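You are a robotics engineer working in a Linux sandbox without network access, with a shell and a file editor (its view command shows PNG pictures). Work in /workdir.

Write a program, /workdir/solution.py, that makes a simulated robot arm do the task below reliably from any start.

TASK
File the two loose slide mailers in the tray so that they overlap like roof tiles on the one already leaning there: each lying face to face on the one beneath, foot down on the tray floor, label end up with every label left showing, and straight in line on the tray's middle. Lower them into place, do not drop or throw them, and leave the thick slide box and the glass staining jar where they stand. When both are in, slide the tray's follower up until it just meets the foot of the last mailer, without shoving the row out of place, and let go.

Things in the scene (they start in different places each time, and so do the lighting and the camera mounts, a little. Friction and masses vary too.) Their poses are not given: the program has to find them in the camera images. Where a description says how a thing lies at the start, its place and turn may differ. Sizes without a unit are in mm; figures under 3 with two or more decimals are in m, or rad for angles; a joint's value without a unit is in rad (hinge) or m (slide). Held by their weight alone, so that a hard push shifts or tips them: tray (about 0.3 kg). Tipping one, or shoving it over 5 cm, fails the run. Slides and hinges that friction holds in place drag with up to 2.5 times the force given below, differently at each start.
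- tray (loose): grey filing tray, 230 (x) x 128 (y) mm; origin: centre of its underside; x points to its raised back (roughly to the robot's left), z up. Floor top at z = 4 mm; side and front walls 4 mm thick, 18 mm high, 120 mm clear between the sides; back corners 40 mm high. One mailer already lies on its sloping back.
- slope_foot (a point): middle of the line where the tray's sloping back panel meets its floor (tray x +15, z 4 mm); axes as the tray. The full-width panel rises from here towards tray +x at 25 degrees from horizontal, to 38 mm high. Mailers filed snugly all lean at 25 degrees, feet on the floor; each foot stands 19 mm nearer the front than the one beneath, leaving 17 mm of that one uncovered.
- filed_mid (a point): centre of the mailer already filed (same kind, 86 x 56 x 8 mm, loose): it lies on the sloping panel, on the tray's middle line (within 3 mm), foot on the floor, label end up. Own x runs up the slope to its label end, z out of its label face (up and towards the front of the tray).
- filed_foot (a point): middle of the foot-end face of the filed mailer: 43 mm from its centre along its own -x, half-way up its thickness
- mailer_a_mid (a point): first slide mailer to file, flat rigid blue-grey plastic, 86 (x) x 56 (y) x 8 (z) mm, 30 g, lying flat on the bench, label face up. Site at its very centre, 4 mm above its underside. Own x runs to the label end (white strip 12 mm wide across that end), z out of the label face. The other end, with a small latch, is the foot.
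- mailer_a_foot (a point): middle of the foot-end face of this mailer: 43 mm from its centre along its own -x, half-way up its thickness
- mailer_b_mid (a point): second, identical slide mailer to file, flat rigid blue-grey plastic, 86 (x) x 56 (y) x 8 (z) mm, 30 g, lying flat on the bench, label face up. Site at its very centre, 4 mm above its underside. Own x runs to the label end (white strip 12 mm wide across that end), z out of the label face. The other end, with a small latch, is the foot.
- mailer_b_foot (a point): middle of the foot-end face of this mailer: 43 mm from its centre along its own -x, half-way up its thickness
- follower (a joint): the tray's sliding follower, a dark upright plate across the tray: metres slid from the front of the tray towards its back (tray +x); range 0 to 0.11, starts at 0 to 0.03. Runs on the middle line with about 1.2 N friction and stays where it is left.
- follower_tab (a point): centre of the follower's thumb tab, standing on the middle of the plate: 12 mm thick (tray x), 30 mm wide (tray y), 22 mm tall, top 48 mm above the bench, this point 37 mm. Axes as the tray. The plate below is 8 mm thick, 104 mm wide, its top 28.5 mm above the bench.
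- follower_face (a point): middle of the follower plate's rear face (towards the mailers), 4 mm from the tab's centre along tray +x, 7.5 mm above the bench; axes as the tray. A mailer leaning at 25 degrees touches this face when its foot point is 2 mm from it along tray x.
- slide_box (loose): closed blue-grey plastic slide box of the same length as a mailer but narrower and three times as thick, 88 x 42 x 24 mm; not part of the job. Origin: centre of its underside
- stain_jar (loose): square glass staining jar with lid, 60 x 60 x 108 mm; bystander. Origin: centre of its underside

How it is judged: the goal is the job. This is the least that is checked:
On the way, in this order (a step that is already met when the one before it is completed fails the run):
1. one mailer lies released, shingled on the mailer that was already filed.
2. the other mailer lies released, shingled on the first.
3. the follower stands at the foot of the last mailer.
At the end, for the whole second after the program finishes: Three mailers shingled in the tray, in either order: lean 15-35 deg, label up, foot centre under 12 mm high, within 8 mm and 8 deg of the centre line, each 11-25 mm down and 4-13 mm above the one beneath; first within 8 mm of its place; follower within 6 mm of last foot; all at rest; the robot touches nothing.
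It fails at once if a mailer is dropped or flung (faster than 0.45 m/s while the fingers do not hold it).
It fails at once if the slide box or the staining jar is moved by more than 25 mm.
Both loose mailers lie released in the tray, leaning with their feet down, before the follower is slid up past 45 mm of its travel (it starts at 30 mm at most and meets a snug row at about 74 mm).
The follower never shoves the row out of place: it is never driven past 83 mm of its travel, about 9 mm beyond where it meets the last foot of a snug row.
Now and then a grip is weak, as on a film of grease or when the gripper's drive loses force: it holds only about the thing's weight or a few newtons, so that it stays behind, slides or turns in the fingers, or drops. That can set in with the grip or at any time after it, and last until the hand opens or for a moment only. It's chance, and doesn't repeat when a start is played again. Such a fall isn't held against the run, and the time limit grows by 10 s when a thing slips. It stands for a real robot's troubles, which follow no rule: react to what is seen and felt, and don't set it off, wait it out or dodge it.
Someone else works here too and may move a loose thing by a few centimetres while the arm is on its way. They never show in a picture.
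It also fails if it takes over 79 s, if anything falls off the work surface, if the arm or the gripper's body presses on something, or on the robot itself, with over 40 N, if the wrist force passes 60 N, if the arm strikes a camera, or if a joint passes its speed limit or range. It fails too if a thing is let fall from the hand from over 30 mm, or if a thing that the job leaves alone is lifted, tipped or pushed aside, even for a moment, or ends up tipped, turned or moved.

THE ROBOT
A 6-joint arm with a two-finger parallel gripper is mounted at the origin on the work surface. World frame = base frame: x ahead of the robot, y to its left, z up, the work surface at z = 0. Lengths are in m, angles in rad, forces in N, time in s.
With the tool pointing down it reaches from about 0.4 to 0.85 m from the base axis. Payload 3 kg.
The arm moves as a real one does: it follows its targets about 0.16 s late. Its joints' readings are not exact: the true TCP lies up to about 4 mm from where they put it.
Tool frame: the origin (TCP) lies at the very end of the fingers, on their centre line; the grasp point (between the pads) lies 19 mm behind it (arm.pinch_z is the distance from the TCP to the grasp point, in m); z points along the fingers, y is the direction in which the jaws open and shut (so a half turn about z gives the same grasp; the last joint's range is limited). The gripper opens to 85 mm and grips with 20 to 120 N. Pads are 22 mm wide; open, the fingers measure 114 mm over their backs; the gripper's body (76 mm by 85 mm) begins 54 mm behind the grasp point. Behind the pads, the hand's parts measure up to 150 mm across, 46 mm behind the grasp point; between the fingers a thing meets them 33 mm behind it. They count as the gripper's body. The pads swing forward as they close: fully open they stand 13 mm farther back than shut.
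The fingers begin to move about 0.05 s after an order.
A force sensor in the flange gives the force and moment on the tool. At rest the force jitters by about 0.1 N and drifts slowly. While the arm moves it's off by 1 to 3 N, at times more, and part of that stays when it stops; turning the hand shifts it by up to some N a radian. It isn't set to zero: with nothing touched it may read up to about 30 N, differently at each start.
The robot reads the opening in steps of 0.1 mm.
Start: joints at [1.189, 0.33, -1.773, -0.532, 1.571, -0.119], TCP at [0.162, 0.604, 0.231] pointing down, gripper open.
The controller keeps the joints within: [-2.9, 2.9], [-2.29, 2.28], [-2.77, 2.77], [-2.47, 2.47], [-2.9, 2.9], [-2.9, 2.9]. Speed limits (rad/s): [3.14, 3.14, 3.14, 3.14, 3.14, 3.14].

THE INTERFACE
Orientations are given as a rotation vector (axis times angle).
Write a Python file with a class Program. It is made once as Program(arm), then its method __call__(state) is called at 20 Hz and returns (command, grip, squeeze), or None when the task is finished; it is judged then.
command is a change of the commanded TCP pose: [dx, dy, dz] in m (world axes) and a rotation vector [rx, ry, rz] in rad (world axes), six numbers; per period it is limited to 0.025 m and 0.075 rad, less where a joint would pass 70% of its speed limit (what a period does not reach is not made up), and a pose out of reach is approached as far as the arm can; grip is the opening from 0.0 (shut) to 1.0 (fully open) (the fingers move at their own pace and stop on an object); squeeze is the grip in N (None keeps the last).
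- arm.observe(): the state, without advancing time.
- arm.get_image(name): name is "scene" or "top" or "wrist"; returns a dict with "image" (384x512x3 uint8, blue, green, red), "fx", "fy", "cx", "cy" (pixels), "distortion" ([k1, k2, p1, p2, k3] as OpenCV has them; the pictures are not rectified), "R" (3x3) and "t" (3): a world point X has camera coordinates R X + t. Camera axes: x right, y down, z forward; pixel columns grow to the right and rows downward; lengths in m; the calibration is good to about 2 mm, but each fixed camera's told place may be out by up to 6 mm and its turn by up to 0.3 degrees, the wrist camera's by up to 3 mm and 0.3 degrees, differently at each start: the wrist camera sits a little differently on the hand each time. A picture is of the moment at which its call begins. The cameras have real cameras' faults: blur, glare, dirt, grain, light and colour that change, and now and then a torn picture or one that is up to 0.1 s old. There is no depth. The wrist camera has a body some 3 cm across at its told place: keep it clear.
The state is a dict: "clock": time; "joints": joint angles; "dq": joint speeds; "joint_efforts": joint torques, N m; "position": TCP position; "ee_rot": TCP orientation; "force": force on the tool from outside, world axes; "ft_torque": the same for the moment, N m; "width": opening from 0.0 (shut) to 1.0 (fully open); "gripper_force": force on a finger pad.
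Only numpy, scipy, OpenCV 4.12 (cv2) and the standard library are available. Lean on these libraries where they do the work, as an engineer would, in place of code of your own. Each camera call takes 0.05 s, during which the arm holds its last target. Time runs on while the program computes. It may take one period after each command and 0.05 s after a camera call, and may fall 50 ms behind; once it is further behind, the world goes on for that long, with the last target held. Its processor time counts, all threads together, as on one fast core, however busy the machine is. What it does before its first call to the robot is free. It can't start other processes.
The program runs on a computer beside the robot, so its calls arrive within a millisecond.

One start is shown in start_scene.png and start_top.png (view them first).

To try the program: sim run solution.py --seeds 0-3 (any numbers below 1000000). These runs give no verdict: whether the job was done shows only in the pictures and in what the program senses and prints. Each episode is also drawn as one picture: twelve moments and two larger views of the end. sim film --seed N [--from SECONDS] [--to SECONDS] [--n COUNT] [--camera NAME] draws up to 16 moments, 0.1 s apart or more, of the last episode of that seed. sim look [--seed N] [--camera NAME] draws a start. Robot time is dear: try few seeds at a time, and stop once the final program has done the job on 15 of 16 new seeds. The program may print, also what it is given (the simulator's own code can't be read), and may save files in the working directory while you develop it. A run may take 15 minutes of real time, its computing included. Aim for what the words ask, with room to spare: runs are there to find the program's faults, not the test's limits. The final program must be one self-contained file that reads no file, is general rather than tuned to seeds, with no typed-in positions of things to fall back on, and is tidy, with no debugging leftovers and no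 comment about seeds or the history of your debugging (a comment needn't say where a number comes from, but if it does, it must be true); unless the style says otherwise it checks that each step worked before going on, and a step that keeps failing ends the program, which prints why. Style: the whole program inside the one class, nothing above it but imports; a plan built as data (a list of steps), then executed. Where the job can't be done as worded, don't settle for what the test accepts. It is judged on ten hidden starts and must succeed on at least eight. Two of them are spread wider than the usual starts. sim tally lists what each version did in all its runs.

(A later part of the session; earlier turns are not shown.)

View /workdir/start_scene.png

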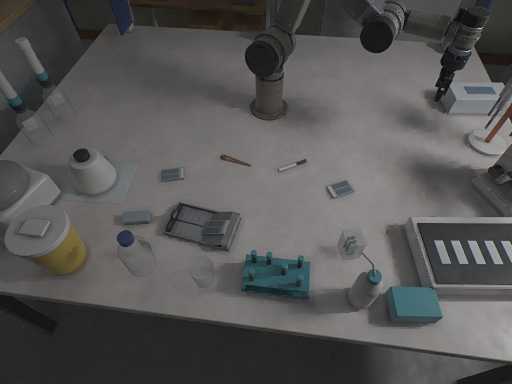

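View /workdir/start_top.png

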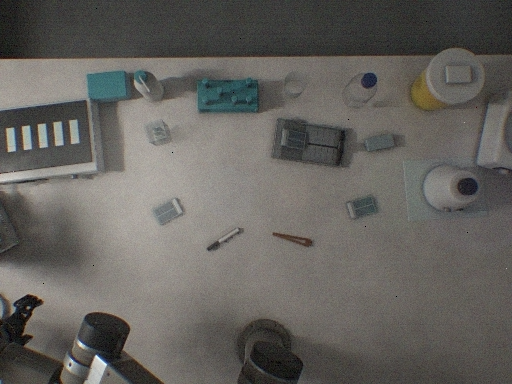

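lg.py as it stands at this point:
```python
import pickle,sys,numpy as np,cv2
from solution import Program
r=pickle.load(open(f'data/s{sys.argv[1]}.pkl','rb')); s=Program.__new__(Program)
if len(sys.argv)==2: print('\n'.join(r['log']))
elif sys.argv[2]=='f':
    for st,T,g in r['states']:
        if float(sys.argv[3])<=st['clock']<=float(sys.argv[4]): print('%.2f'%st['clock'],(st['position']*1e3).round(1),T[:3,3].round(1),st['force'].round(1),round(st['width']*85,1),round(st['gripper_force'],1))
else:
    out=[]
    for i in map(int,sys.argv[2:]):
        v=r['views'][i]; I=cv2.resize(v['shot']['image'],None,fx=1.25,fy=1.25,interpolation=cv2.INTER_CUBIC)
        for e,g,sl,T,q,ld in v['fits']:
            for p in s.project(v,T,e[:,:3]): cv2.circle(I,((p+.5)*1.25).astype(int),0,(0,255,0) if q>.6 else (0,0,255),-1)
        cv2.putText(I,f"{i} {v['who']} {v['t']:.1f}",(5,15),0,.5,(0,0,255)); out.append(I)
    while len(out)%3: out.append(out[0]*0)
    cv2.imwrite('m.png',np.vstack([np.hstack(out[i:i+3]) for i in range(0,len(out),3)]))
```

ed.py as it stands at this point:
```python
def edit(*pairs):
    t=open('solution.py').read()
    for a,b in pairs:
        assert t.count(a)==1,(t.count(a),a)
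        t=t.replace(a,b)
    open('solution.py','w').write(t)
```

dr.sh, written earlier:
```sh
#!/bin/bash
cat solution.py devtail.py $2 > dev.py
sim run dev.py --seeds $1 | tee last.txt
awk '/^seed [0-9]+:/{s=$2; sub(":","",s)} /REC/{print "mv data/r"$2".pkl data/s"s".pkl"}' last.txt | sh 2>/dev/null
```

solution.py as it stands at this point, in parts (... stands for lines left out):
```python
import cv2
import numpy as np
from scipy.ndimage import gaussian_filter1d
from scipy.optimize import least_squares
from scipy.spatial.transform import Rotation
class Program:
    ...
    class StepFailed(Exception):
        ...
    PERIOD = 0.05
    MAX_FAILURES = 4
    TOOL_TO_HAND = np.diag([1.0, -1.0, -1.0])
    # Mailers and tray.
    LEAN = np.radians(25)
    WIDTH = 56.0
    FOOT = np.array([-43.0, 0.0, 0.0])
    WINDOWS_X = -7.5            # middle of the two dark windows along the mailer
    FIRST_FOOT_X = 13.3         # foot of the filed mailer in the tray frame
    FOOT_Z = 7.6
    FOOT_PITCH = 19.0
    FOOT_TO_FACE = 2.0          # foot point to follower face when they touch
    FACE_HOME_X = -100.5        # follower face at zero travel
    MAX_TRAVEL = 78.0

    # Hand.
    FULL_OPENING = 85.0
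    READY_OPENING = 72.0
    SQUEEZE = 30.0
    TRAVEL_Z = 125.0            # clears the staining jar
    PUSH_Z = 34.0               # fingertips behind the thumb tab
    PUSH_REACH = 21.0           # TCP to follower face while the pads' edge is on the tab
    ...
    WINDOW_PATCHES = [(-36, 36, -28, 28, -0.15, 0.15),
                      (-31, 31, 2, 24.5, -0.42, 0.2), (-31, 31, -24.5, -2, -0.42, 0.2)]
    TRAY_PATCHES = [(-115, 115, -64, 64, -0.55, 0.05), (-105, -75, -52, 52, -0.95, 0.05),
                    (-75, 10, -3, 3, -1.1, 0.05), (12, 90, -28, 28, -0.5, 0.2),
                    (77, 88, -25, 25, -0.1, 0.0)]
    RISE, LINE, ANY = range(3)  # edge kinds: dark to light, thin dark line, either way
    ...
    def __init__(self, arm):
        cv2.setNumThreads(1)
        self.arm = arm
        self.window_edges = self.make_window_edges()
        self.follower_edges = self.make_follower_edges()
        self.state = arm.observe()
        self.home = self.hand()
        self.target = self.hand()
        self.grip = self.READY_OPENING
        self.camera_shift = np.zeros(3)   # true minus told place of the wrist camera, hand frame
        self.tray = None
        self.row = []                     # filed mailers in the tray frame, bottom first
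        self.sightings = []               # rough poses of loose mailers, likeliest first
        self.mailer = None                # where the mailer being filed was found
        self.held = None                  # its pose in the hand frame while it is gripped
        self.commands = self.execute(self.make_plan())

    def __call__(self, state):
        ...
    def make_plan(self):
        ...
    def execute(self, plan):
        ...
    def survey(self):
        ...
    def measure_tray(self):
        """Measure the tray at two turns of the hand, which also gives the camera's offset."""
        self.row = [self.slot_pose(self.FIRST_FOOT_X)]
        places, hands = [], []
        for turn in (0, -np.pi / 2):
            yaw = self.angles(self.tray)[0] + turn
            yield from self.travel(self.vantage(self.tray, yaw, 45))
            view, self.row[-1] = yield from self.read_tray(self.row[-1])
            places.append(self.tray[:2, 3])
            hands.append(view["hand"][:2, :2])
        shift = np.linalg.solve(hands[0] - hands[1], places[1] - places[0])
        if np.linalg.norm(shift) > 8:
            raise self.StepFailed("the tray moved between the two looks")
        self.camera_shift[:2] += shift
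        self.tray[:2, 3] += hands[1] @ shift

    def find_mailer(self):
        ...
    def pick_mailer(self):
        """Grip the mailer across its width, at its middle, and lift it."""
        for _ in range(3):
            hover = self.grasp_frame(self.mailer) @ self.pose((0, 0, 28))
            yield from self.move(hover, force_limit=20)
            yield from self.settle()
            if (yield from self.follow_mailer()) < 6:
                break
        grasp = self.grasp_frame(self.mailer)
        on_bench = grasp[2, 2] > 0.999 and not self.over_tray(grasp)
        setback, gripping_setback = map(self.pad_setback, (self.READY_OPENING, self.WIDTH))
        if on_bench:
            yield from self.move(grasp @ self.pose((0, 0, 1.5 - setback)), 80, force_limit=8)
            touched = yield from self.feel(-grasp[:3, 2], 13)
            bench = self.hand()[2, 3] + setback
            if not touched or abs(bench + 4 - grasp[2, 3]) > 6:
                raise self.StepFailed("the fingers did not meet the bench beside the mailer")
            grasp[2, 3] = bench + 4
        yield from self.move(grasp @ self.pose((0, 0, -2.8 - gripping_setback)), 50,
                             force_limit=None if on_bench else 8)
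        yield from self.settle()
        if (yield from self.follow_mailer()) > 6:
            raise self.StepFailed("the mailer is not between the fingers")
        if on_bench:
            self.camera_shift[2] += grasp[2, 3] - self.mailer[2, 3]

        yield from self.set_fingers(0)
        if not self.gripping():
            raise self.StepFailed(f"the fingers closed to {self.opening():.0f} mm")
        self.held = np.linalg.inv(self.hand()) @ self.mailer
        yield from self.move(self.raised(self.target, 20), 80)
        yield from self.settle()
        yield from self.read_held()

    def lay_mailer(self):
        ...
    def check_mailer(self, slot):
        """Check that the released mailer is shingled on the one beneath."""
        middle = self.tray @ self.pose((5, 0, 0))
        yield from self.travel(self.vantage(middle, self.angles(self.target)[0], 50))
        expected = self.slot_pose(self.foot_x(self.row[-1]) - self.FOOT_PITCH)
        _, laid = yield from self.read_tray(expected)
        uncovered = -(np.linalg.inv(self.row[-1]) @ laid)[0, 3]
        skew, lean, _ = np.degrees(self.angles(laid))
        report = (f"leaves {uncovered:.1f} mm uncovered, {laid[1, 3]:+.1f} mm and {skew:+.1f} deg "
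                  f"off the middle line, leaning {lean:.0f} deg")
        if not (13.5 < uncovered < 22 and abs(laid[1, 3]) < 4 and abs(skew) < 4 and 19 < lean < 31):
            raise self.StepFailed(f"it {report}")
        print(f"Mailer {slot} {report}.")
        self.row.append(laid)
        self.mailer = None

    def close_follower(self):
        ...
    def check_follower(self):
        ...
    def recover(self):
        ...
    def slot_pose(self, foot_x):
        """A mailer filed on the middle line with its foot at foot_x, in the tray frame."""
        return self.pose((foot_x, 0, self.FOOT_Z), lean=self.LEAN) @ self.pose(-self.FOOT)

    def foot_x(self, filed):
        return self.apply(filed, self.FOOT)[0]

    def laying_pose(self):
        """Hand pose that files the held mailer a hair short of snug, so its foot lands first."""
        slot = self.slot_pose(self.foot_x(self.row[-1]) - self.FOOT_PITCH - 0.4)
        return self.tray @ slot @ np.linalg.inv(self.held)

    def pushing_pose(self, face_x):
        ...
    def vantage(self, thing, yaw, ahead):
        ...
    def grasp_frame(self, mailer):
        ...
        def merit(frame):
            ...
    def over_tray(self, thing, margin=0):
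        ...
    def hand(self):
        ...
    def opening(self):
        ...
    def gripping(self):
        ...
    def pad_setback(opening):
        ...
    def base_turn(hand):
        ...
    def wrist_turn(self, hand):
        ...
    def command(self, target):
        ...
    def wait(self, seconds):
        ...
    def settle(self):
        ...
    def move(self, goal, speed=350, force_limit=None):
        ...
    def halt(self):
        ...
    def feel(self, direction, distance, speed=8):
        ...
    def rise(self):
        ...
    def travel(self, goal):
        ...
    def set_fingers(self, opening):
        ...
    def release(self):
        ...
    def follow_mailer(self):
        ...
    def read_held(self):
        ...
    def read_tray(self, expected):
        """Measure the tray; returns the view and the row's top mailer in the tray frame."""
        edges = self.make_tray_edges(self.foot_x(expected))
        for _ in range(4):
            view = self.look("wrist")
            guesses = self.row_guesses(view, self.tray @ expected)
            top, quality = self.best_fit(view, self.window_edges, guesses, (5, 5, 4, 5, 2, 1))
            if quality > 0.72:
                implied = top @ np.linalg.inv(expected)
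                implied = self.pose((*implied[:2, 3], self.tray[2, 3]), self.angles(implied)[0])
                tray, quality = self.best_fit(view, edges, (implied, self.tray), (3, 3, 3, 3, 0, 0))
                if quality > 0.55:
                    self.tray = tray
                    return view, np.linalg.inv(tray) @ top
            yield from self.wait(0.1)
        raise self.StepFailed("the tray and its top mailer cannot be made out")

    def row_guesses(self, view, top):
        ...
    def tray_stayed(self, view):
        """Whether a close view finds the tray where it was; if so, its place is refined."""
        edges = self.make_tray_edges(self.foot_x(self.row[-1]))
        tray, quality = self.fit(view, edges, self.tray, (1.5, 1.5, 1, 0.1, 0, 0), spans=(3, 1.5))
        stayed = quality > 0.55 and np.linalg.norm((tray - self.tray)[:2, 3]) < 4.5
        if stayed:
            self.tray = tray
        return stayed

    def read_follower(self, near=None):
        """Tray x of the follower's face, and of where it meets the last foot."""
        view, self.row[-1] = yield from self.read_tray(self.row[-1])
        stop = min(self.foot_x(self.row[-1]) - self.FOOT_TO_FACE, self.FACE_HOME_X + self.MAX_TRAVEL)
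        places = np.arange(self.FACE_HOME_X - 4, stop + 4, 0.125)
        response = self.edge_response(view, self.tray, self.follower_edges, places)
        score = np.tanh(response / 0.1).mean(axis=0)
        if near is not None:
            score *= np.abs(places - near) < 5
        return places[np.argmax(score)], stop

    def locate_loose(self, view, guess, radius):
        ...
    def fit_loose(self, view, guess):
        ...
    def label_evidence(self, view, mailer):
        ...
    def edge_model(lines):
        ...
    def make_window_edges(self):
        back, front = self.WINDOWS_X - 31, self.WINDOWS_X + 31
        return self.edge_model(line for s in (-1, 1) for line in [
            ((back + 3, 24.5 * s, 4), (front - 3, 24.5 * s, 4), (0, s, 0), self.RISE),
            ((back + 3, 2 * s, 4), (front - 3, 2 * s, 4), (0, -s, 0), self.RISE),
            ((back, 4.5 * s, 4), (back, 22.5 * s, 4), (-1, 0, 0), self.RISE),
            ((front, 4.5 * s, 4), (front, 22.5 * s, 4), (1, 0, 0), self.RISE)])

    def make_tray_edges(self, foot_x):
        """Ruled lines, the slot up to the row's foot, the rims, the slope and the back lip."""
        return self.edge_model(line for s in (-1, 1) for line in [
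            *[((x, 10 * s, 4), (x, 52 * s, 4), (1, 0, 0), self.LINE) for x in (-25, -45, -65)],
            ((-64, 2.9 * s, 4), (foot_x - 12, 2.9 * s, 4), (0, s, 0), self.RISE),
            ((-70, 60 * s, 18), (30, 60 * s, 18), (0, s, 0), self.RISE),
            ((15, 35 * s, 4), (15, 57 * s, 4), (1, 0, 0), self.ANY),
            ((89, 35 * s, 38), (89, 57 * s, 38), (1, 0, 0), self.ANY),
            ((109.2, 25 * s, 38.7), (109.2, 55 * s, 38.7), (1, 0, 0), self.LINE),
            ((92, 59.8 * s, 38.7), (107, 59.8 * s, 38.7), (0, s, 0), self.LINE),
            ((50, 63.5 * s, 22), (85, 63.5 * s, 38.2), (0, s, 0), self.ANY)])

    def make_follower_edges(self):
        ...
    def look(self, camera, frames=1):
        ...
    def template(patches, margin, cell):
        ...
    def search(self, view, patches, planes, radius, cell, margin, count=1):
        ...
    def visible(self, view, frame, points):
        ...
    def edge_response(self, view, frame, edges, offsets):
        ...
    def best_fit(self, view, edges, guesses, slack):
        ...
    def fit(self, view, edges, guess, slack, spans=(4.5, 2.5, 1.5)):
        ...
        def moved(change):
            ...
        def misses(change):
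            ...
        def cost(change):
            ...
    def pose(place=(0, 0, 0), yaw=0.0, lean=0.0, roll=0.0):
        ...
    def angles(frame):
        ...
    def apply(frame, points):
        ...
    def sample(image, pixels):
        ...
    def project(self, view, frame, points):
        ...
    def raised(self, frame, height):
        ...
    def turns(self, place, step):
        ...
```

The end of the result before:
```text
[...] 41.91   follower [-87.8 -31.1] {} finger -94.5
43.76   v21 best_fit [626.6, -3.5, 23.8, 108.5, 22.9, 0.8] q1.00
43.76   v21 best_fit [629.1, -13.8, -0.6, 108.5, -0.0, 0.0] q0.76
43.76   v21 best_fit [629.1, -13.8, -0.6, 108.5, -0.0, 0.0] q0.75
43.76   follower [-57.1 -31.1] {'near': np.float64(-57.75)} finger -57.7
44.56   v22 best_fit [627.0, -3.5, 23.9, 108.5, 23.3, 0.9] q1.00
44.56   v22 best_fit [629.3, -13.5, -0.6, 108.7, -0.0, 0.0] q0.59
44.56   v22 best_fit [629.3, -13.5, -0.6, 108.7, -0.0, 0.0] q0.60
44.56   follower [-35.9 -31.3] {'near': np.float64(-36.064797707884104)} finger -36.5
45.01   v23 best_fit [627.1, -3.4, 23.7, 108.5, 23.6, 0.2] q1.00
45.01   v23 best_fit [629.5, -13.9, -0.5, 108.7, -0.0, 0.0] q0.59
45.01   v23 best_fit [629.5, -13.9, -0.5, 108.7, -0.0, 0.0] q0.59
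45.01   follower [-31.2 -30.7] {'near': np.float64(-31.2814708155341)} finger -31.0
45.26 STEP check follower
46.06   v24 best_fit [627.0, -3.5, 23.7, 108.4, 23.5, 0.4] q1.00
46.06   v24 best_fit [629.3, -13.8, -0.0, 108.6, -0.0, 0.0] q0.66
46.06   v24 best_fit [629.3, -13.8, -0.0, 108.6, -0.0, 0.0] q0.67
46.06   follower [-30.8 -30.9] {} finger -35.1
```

```bash
cd /workdir; python3 lg.py 1 17 18 20 21 23 24; python3 lg.py 1 f 34.9 36; python3 lg.py 1 f 42.6 45
```

View /workdir/m.png

View /workdir/pics/film_6_1.png

```text
34.91 [626.1  -0.8  22.8] [626.   -0.8  21. ] [-4.5 -4.5 -2.7] 54.6 31.7
34.96 [626.1  -0.8  22.4] [626.   -0.8  20.6] [-4.7 -4.7 -2.6] 54.6 31.7
35.01 [626.1  -0.8  22. ] [626.   -0.8  20.2] [-5.  -4.9 -2.4] 54.6 31.7
35.06 [626.1  -0.8  21.6] [626.   -0.8  19.8] [-4.7 -4.4 -2.8] 54.6 31.7
35.11 [626.1  -0.8  21.2] [626.   -0.8  19.4] [-4.9 -4.2 -2.4] 54.6 31.7
35.16 [626.1  -0.8  20.8] [626.   -0.8  19. ] [-4.9 -4.5 -2.4] 54.6 31.7
35.21 [626.1  -0.8  20.4] [626.   -0.8  18.6] [-5.  -4.2 -2.5] 54.6 31.7
35.26 [626.1  -0.8  20. ] [626.   -0.8  18.2] [-5.1 -4.4 -1.5] 54.6 31.8
35.31 [626.3  -0.8  19.9] [626.   -0.8  17.8] [-10.   -4.6   7.1] 54.6 32.5
35.36 [626.5  -0.9  19.7] [626.3  -0.8  19.9] [-12.8  -4.4  12.9] 54.6 33.0
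35.41 [626.6  -0.9  19.7] [626.3  -0.8  19.9] [-9.6 -4.4  8.7] 54.6 32.6
35.46 [626.5  -0.9  19.7] [626.3  -0.8  19.9] [-4.9 -4.7 -1.5] 60.3 0.0
35.51 [626.5  -0.9  19.7] [626.3  -0.8  19.9] [-5.1 -4.6 -2.1] 67.5 0.0
35.56 [626.5  -0.9  19.7] [626.3  -0.8  19.9] [-5.1 -4.6 -2.4] 71.8 0.0
35.61 [626.5  -1.   19.7] [626.3  -0.8  19.9] [-5.1 -4.5 -2.6] 72.0 0.0
35.66 [626.4  -1.1  19.6] [626.3  -0.8  19.9] [-5.2 -4.3 -2.6] 72.0 0.0
35.71 [626.4  -1.2  19.6] [626.3  -0.8  19.9] [-5.  -4.5 -2.4] 72.0 0.0
35.76 [626.4  -1.2  19.6] [626.5  -1.5  21.6] [-5.  -4.4 -2.4] 72.0 0.0
35.81 [626.4  -1.1  19.6] [627.  -3.  25.] [-4.9 -4.4 -2.4] 72.0 0.0
35.86 [626.4  -1.1  19.6] [627.5  -4.4  28.4] [-4.8 -4.5 -2.2] 72.0 0.0
35.91 [625.6  -0.9  20.1] [628.   -5.8  31.9] [-4.9 -4.7 -2.6] 72.0 0.0
35.96 [624.5  -0.8  21.6] [628.2  -6.5  33.6] [-5.  -4.3 -2.2] 72.0 0.0
42.61 [ 666.5 -123.8   41.3] [ 665.3 -123.8   33.4] [ 2.5 -5.8 -3.1] 0.0 0.0
42.66 [ 666.2 -123.7   38.7] [ 664.9 -122.8   33.4] [ 2.5 -5.5 -3.4] 0.0 0.0
42.71 [ 665.9 -123.7   36.7] [ 664.2 -120.7   33.4] [ 2.6 -5.9 -3.5] 0.0 0.0
42.76 [ 665.4 -123.5   35.5] [ 663.5 -118.7   33.4] [ 2.6 -6.4 -3.5] 0.0 0.0
42.81 [ 664.8 -123.3   34.8] [ 662.8 -116.6   33.4] [ 3.  -6.4 -3.7] 0.0 0.0
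42.86 [ 663.9 -123.1   34.2] [ 662.1 -114.5   33.4] [ 2.2 -6.1 -3.6] 0.0 0.0
42.91 [ 662.8 -122.4   33.2] [ 661.5 -112.5   33.4] [ 2.9 -6.4 -3.5] 0.0 0.0
42.96 [ 661.7 -120.6   32.2] [ 660.8 -110.4   33.4] [ 3.  -6.4 -3.4] 0.0 0.0
43.01 [ 660.8 -118.1   31.2] [ 660.1 -108.3   33.4] [ 2.8 -6.5 -3.5] 0.0 0.0
43.06 [ 659.9 -115.4   30.2] [ 659.4 -106.3   33.4] [ 3.  -7.9 -2.2] 0.0 0.7
43.11 [ 659.1 -112.7   29.7] [ 658.7 -104.2   33.4] [ 1.9 -7.1 -3.2] 0.0 0.7
43.16 [ 658.5 -110.1   29.9] [ 658.  -102.2   33.4] [ 2.4 -7.4 -4.4] 0.0 0.7
43.21 [ 658.1 -107.5   30.5] [ 657.3 -100.1   33.4] [ 2.7 -7.  -4.8] 0.0 0.7
43.26 [ 657.7 -105.1   31.3] [656.6 -98.   33.4] [ 2.6 -7.4 -4.9] 0.0 0.7
43.31 [ 657.3 -102.7   31.9] [655.9 -96.   33.4] [ 2.8 -7.2 -4.6] 0.0 0.7
43.36 [ 656.9 -100.5   32.4] [655.2 -93.9  33.4] [ 2.7 -7.4 -4. ] 0.0 0.7
43.41 [656.4 -98.2  32.8] [654.6 -91.8  33.4] [ 2.9 -7.4 -4.4] 0.0 0.7
43.46 [655.8 -96.   33.1] [653.9 -89.8  33.4] [ 2.6 -7.  -4.7] 0.0 0.7
43.51 [655.2 -93.9  33.3] [653.5 -88.7  33.4] [ 2.8 -7.2 -4. ] 0.0 0.7
43.56 [654.6 -91.9  33.5] [653.5 -88.7  33.4] [ 2.4 -7.1 -4.6] 0.0 0.7
43.61 [654.2 -90.3  33.7] [653.5 -88.7  33.4] [ 2.7 -7.1 -4.6] 0.0 0.6
43.66 [653.9 -89.3  33.7] [653.5 -88.7  33.4] [ 2.9 -7.5 -4.6] 0.0 0.6
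43.71 [653.8 -88.9  33.8] [653.5 -88.7  33.4] [ 3.1 -7.6 -4.5] 0.0 0.6
43.76 [653.7 -88.6  33.8] [653.5 -88.7  33.4] [ 3.  -7.5 -4.6] 0.0 0.6
43.86 [653.7 -88.5  34. ] [653.2 -87.7  33.4] [ 3.6 -7.6 -4.6] 0.0 0.6
43.91 [653.6 -88.3  33.9] [652.6 -85.6  33.4] [ 3.6 -7.8 -4.5] 0.0 0.6
43.96 [653.4 -87.8  34. ] [651.9 -83.5  33.4] [ 3.6 -7.5 -4.3] 0.0 0.6
44.01 [653.  -86.6  33.9] [651.3 -81.5  33.4] [ 3.5 -7.6 -4.1] 0.0 0.7
44.06 [652.5 -85.1  33.9] [650.7 -79.4  33.4] [ 3.2 -7.5 -4.3] 0.0 0.7
44.11 [652.  -83.2  34. ] [650.  -77.3  33.4] [ 2.9 -7.7 -3.7] 0.0 0.7
44.16 [651.4 -81.3  34. ] [649.4 -75.2  33.4] [ 2.8 -7.8 -4. ] 0.0 0.7
44.21 [650.7 -79.2  33.9] [648.7 -73.2  33.4] [ 2.1 -7.4 -4. ] -0.0 0.7
44.26 [650.2 -77.2  34. ] [648.1 -71.1  33.4] [ 2.3 -7.5 -4.4] -0.0 0.7
44.31 [649.5 -75.1  34. ] [647.5 -69.   33.4] [ 2.4 -7.3 -4.5] -0.0 0.7
44.36 [648.9 -73.   34. ] [647.2 -68.   33.4] [ 2.3 -7.5 -3.6] -0.0 0.7
44.41 [648.3 -71.1  34. ] [647.2 -68.   33.4] [ 1.9 -7.4 -3.9] -0.0 0.7
44.46 [647.9 -69.5  34. ] [647.2 -68.   33.4] [ 2.5 -7.2 -3.6] -0.0 0.6
44.51 [647.6 -68.6  34. ] [647.2 -68.   33.4] [ 2.6 -7.1 -4. ] -0.0 0.6
44.56 [647.4 -68.1  34. ] [647.2 -68.   33.4] [ 2.8 -7.9 -4.1] -0.0 0.6
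44.66 [647.3 -67.7  34. ] [647.  -67.1  33.4] [ 2.8 -7.6 -4.7] -0.0 0.6
44.71 [647.3 -67.6  34. ] [646.6 -65.5  33.4] [ 2.9 -7.8 -4.9] -0.0 0.6
44.76 [647.2 -67.2  34. ] [646.3 -63.9  33.4] [ 2.4 -7.9 -4.6] -0.0 0.6
44.81 [646.9 -66.3  34. ] [646.1 -63.1  33.4] [ 3.2 -7.7 -3.9] -0.0 0.7
44.86 [646.7 -65.1  34. ] [646.1 -63.1  33.4] [ 2.7 -8.5 -3.5] -0.0 0.6
44.91 [646.5 -64.1  34. ] [646.1 -63.1  33.4] [ 2.5 -7.8 -3.2] -0.0 0.6
44.96 [646.4 -63.4  34. ] [646.1 -63.1  33.4] [ 2.6 -7.7 -3.4] -0.0 0.6
```

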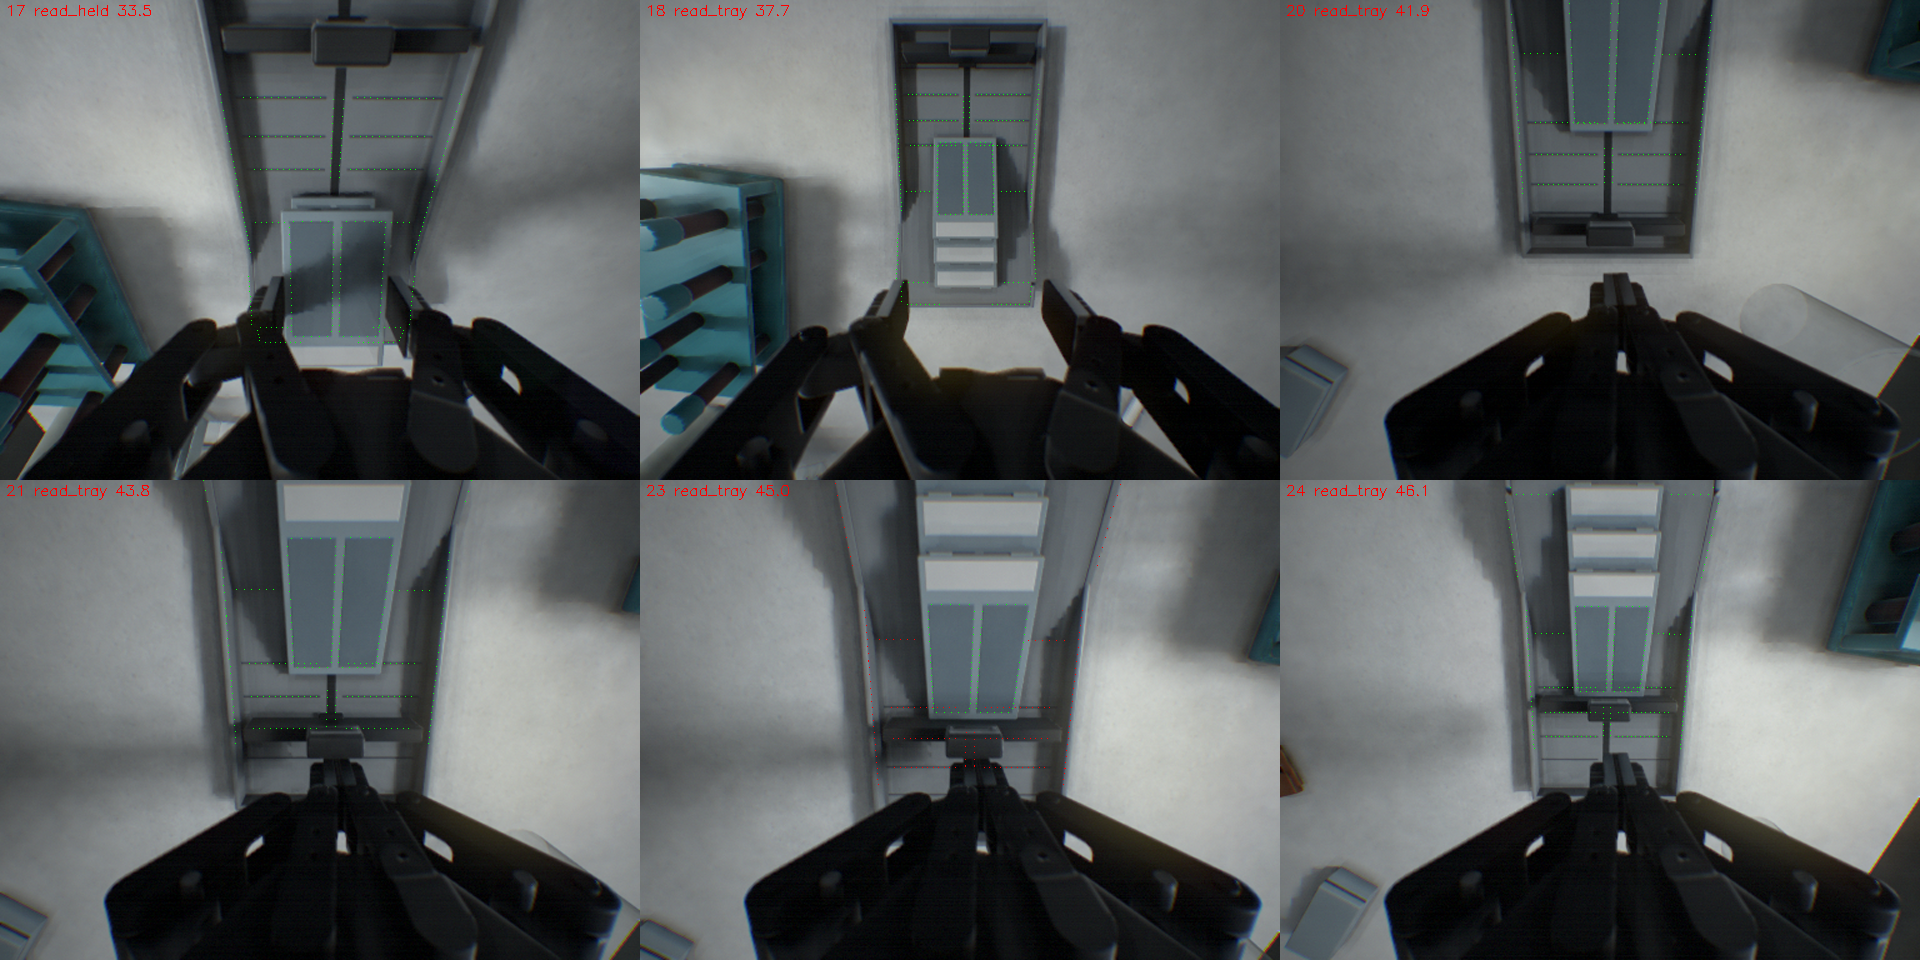

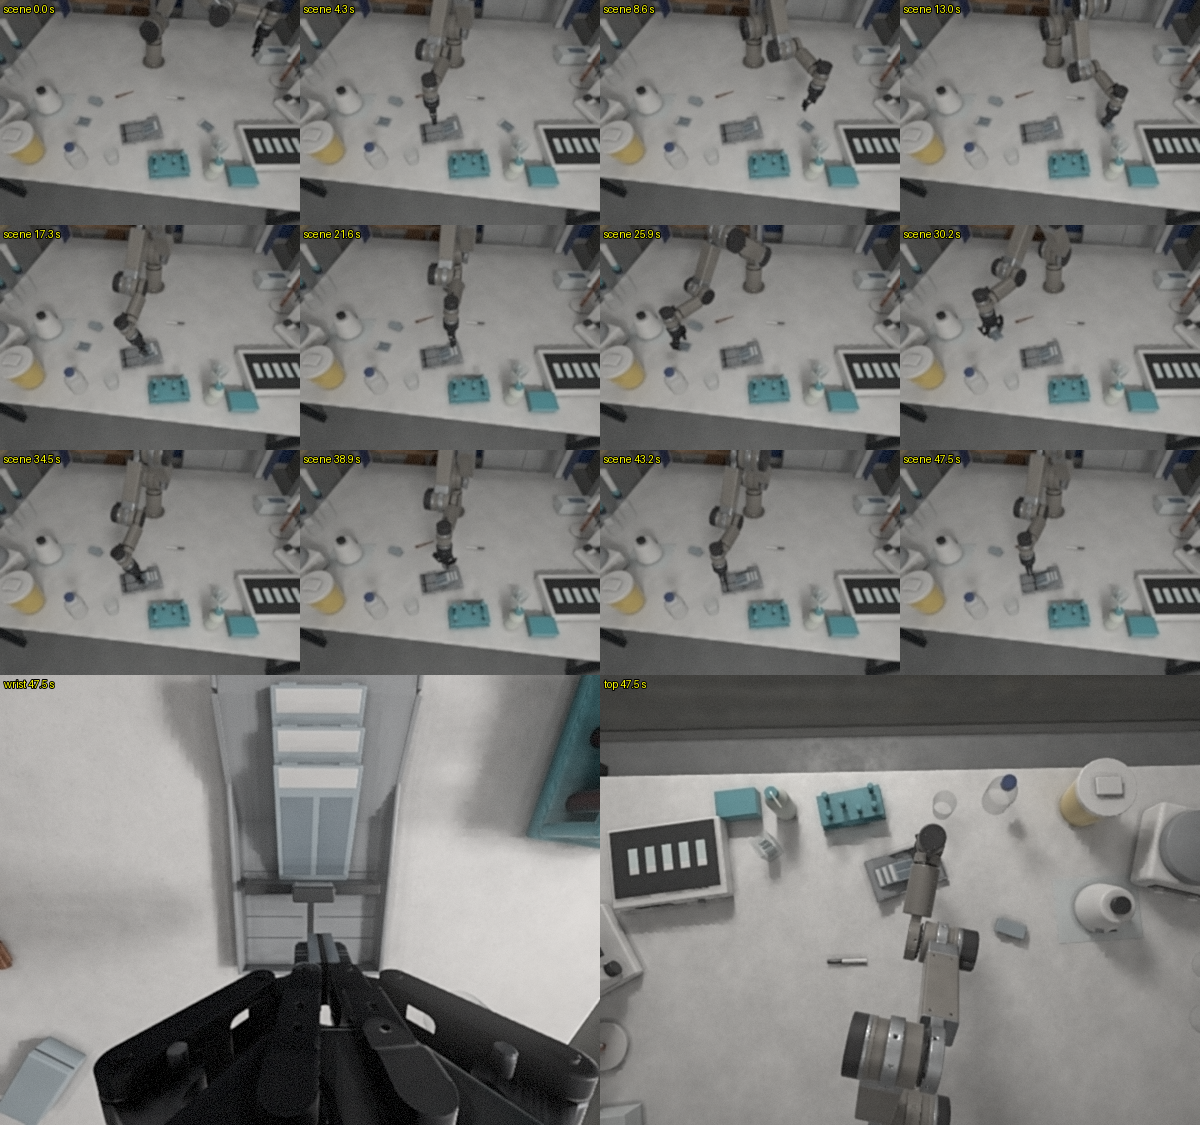

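```bash
cd /workdir; python3 - <<'E'
from ed import edit
edit(('''        """Hand pose that files the held mailer a hair short of snug, so its foot lands first."""
        slot = self.slot_pose(self.foot_x(self.row[-1]) - self.FOOT_PITCH - 0.4)
        return self.tray @ slot @ np.linalg.inv(self.held)
''','''        return self.tray @ self.next_slot() @ np.linalg.inv(self.held)
'''),
('''    def laying_pose(self):''','''    def next_slot(self):
        return self.slot_pose(self.foot_x(self.row[-1]) - self.FOOT_PITCH)

    def laying_pose(self):'''),
('''        expected = self.slot_pose(self.foot_x(self.row[-1]) - self.FOOT_PITCH)
        _, laid = yield from self.read_tray(expected)
''','''        _, laid = yield from self.read_tray(self.next_slot())
'''),
("FOOT_PITCH = 19.0","FOOT_PITCH = 18.6           # a hair under snug, so that the faces meet"),
('''    def make_tray_edges(self, foot_x):
        """Ruled lines, the slot up to the row's foot, the rims''','''    def uncovered_tray_edges(self, top):
        """The tray's edge points that neither the row nor the follower hides."""
        x, y, z = self.tray_edges[:, :3].T
        under_row = (x > self.foot_x(top) - 10) & (np.abs(y) < 32)
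        under_follower = (x > self.face_x - 24) & (x < self.face_x + 3)
        return self.tray_edges[(z > 5) | ~(under_row | under_follower)]

    def make_tray_edges(self):
        """Ruled lines, the slot, the rims'''),
("(foot_x - 12, 2.9 * s, 4)","(0, 2.9 * s, 4)"),
("self.make_tray_edges(self.foot_x(expected))","self.uncovered_tray_edges(expected)"),
("self.make_tray_edges(self.foot_x(self.row[-1]))","self.uncovered_tray_edges(self.row[-1])"),
("        self.follower_edges =","        self.tray_edges = self.make_tray_edges()\n        self.follower_edges ="),
("        self.tray = None\n","        self.tray = None\n        self.face_x = self.FACE_HOME_X    # follower face in the tray frame\n"),
('''        view, self.row[-1] = yield from self.read_tray(self.row[-1])
        stop =''','''        self.face_x = self.face_x if near is None else near
        view, self.row[-1] = yield from self.read_tray(self.row[-1])
        stop ='''),
("        return places[np.argmax(score)], stop","        self.face_x = places[np.argmax(score)]\n        return self.face_x, stop"),
("-2.8 - gripping_setback","-3.5 - gripping_setback"),
)
E
./dr.sh 2-7; for i in 2 3 4 5 6 7; do echo == $i; python3 lg.py $i | grep -E 'held|follower|stayed|label|feel'|cut -c1-110; done
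```

```text
seed 2: ran (30.54 s, 1.89 s of it while the program computed)
  peaks (forces smoothed over 0.04 s; joint_speed as a share of its limit): {'wrist_N': 1.5, 'joint_speed': 0.24}
  printed:
    5.1 s: 'measure tray' failed: the tray and its top mailer cannot be made out
    13.1 s: 'measure tray' failed: the tray and its top mailer cannot be made out
    21.1 s: 'measure tray' failed: the tray and its top mailer cannot be made out
    29.1 s: 'measure tray' failed: the tray and its top mailer cannot be made out
    Giving up: 'measure tray' keeps failing: the tray and its top mailer cannot be made out
    REC 1799217966234 shift [0. 0. 0.]
seed 3: ran (63.09 s, 0.39 s of it while the program computed)
  peaks (forces smoothed over 0.04 s; joint_speed as a share of its limit): {'wrist_N': 30.47, 'joint_speed': 0.47}; upsets: ['mailer_a was moved 25 mm at 2.5 s']
  printed:
    Mailer 1 leaves 17.0 mm uncovered, -0.9 mm and +0.0 deg off the middle line, leaning 26 deg.
    Mailer 2 leaves 16.3 mm uncovered, -1.0 mm and -0.2 deg off the middle line, leaning 26 deg.
    43.3 s: 'close follower' failed: the tray and its top mailer cannot be made out
    48.1 s: 'close follower' failed: the tray and its top mailer cannot be made out
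    57.0 s: 'check follower' failed: the follower is 15.6 mm short of the last foot
    Follower at 76.0 mm of travel, gap -1.9 mm.
    Done: both mailers are filed and the follower is closed.
    REC 1799217966236 shift [ 0.6 -1.  -2.2]
seed 4: ran (28.83 s, 2.68 s of it while the program computed)
  peaks (forces smoothed over 0.04 s; joint_speed as a share of its limit): {'wrist_N': 1.52, 'joint_speed': 0.22}
  printed:
    4.9 s: 'measure tray' failed: the tray and its top mailer cannot be made out
    12.3 s: 'measure tray' failed: the tray and its top mailer cannot be made out
    19.9 s: 'measure tray' failed: the tray and its top mailer cannot be made out
    27.4 s: 'measure tray' failed: the tray and its top mailer cannot be made out
    Giving up: 'measure tray' keeps failing: the tray and its top mailer cannot be made out
    REC 1799217966202 shift [0. 0. 0.]
seed 5: ran (26.33 s, 1.93 s of it while the program computed)
  peaks (forces smoothed over 0.04 s; joint_speed as a share of its limit): {'wrist_N': 1.57, 'joint_speed': 0.23}
  printed:
    4.4 s: 'measure tray' failed: the tray and its top mailer cannot be made out
    11.2 s: 'measure tray' failed: the tray and its top mailer cannot be made out
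    18.0 s: 'measure tray' failed: the tray and its top mailer cannot be made out
    24.9 s: 'measure tray' failed: the tray and its top mailer cannot be made out
    Giving up: 'measure tray' keeps failing: the tray and its top mailer cannot be made out
    REC 1799217966216 shift [0. 0. 0.]
seed 6: ran (61.47 s, 0.92 s of it while the program computed)
  peaks (forces smoothed over 0.04 s; joint_speed as a share of its limit): {'wrist_N': 46.73, 'joint_speed': 0.55}
  printed:
    Mailer 1 leaves 17.4 mm uncovered, -0.9 mm and +0.3 deg off the middle line, leaning 25 deg.
    31.7 s: 'find mailer 2' failed: no loose mailer lying label up can be seen
    Mailer 2 leaves 16.2 mm uncovered, +0.4 mm and +0.1 deg off the middle line, leaning 25 deg.
    55.9 s: 'close follower' failed: the tray and its top mailer cannot be made out
    57.5 s: 'close follower' failed: the tray and its top mailer cannot be made out
    58.8 s: 'close follower' failed: the tray and its top mailer cannot be made out
    60.0 s: 'close follower' failed: the tray and its top mailer cannot be made out
    Giving up: 'close follower' keeps failing: the tray and its top mailer cannot be made out
    REC 1799217997986 shift [ 1.   0.1 -2.7]
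seed 7: ran (47.13 s, 0.47 s of it while the program computed)
  peaks (forces smoothed over 0.04 s; joint_speed as a share of its limit): {'wrist_N': 20.31, 'joint_speed': 0.52}
  printed:
    Mailer 1 leaves 16.7 mm uncovered, -1.0 mm and +0.2 deg off the middle line, leaning 25 deg.
    Mailer 2 leaves 16.7 mm uncovered, -1.2 mm and -0.0 deg off the middle line, leaning 25 deg.
    Follower at 72.8 mm of travel, gap 1.4 mm.
    Done: both mailers are filed and the follower is closed.
    REC 1799218001018 shift [ 1.2 -1.5 -1.2]
seed 2 drawn, picture: /workdir/pics/film_12_2.png
seed 3 drawn, picture: /workdir/pics/film_12_3.png
seed 4 drawn, picture: /workdir/pics/film_12_4.png
seed 5 drawn, picture: /workdir/pics/film_12_5.png
seed 6 drawn, picture: /workdir/pics/film_12_6.png
seed 7 drawn, picture: /workdir/pics/film_12_7.png
6 run
== 2
== 3
9.79   label 5.52
9.79   label 4.97
12.89   feel True went 6.8 [510.8, -367.2, -9.4, -164.4, 0.1, 0.1]
14.54   held [0.5, -1.0, 5.4, 180.0, 1.2, 0.0] open 54.7 31.726149916648865
17.24   held [1.1, -1.1, 6.4, 179.9, -0.4, 0.5] open 54.7 31.74003303050995
18.44   held [1.2, -1.2, 6.1, 180.0, -1.0, 0.9] open 54.7 31.741649508476257
18.44   v9 tray_stayed [544.8, -105.5, -0.5, 93.6, -0.0, 0.0] q0.97
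20.04   feel True went 3.9 [544.0, -67.5, 20.4, -86.3, -25.9, 0.9]
24.49   label 5.56
24.49   label 4.61
27.44   feel True went 6.5 [527.0, 358.7, -9.4, -63.1, 0.1, 0.0]
29.09   held [0.2, -1.3, 5.8, -179.8, 0.3, 0.2] open 54.7 31.711621284484863
31.49   held [0.4, -1.1, 5.7, -180.0, -0.2, 0.7] open 54.7 31.720903515815735
32.69   held [0.5, -1.1, 5.5, 179.9, -0.7, 0.9] open 54.7 31.726162433624268
32.69   v17 tray_stayed [544.6, -105.2, -1.2, 93.6, -0.0, 0.0] q1.00
34.29   feel True went 3.8 [545.0, -87.1, 20.0, -86.3, -25.6, 1.0]
36.64 STEP close follower
39.94   follower [-94.1 -25.5] {} finger -33.0
40.89   follower [-95.9 -25.6] {} finger -100.9
43.89 STEP close follower
44.69   follower [-85.1 -25.9] {} finger -52.9
45.69   follower [-84.5 -26. ] {} finger -91.3
48.69 STEP close follower
49.44   follower [-72.1 -26. ] {} finger -50.1
50.39   follower [-71.9 -25.9] {} finger -78.0
52.69   follower [-44.5 -26.3] {'near': np.float64(-41.875)} finger -56.6
53.64   follower [-27.8 -26.3] {'near': np.float64(-31.32280683317886)} finger -44.7
54.44   follower [-27.9 -26.5] {'near': np.float64(-26.337122719541)} finger -41.5
55.14   follower [-27.9 -26.6] {'near': np.float64(-26.515799488970565)} finger -41.6
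55.84   follower [-27.9 -26.6] {'near': np.float64(-26.558189409354746)} finger -41.5
56.09 STEP check follower
56.99   follower [-41.6 -26. ] {} finger -45.6
57.39 STEP close follower
58.19   follower [-42.  -26.2] {} finger -35.2
59.19   follower [-42.1 -26.3] {} finger -49.3
60.64   follower [-26.4 -26.4] {'near': np.float64(-31.258036675195296)} finger -32.6
60.89 STEP check follower
61.74   follower [-24.5 -26.4] {} finger -36.0
== 4
== 5
== 6
8.72   label 5.00
8.72   label 5.20
12.12   feel True went 8.5 [496.1, -267.6, -9.4, 44.6, 0.1, -0.1]
13.77   held [-0.2, -1.0, 5.9, 180.0, 0.2, -0.3] open 54.7 31.78056836128235
17.12   held [-0.3, -0.7, 5.5, 179.9, 0.3, -0.1] open 54.7 31.780062317848206
18.32   held [-0.1, -0.7, 5.5, 180.0, -0.3, -0.5] open 54.7 31.783481240272522
18.32   v9 tray_stayed [672.0, -103.0, -1.3, 85.5, -0.0, 0.0] q0.95
19.97   feel True went 4.1 [675.9, -66.9, 19.3, -94.4, -25.2, -0.4]
38.84   label 5.62
38.84   label 5.25
41.74   feel True went 5.7 [502.3, -373.0, -9.4, 34.8, 0.0, -0.0]
43.39   held [-0.2, -1.0, 7.3, -0.0, -1.2, 0.2] open 54.7 31.733399033546448
45.64   held [-0.3, -0.9, 7.1, -0.0, -0.6, 0.4] open 54.7 31.743932962417603
46.84   held [-0.9, -0.9, 7.1, -0.2, -1.2, 0.8] open 54.7 31.74686908721924
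46.84   v25 tray_stayed [673.4, -103.4, 1.0, 85.5, -0.0, 0.0] q0.89
48.34   feel True went 5.0 [673.1, -83.6, 19.7, 85.6, 26.2, -0.8]
50.64 STEP close follower
51.44   follower [-90.2 -25.8] {} finger -32.5
52.39   follower [-90.  -25.8] {} finger -96.6
54.19   follower [-63.5 -25.4] {'near': np.float64(-60.0)} finger -64.2
56.42 STEP close follower
57.67 STEP close follower
58.92 STEP close follower
== 7
8.12   label 5.07
8.12   label 5.41
11.07   feel True went 6.7 [576.1, -310.6, -9.4, -55.3, 0.1, -0.0]
12.72   held [-1.3, -0.8, 7.0, 0.2, -2.4, -0.3] open 54.7 31.721173524856567
15.93   held [-1.5, -0.7, 6.7, 0.2, -1.1, -0.2] open 54.7 31.721187829971313
17.12   held [-1.9, -0.7, 6.6, 0.2, -1.2, -0.0] open 54.7 31.72451913356781
17.12   v9 tray_stayed [541.8, 10.7, 0.7, 79.6, -0.0, 0.0] q0.94
18.77   feel True went 4.6 [548.5, 49.3, 20.8, 79.6, 26.2, -0.0]
24.68   label 5.05
24.68   label 5.39
27.68   feel True went 6.1 [561.2, 275.3, -9.4, -123.5, 0.0, 0.1]
29.32   held [1.6, -0.4, 6.0, 0.0, 0.8, -0.3] open 54.7 31.71738624572754
33.42   held [1.1, -0.6, 6.6, 0.2, -0.1, 0.2] open 54.7 31.719698309898376
34.62   held [0.6, -0.6, 6.6, 0.1, -0.7, 0.4] open 54.7 31.72232687473297
34.62   v17 tray_stayed [541.3, 10.7, 0.3, 79.6, -0.0, 0.0] q0.95
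36.23   feel True went 4.0 [544.6, 28.9, 19.9, 79.5, 25.8, -0.5]
38.52 STEP close follower
39.33   follower [-75.1 -25.5] {} finger -32.7
40.38   follower [-75.  -25.4] {} finger -82.1
42.38   follower [-43.8 -26.2] {'near': np.float64(-45.0)} finger -57.4
43.33   follower [-35.8 -26.4] {'near': np.float64(-31.207779276448882)} finger -36.0
43.77   follower [-35.8 -26.2] {'near': np.float64(-31.422493244759195)} finger -35.9
44.23   follower [-32.1 -26.2] {'near': np.float64(-31.203949634763)} finger -32.5
44.67   follower [-26.2 -26.3] {'near': np.float64(-26.240081283332366)} finger -32.6
44.92 STEP check follower
45.77   follower [-27.8 -26.3] {} finger -36.6
```

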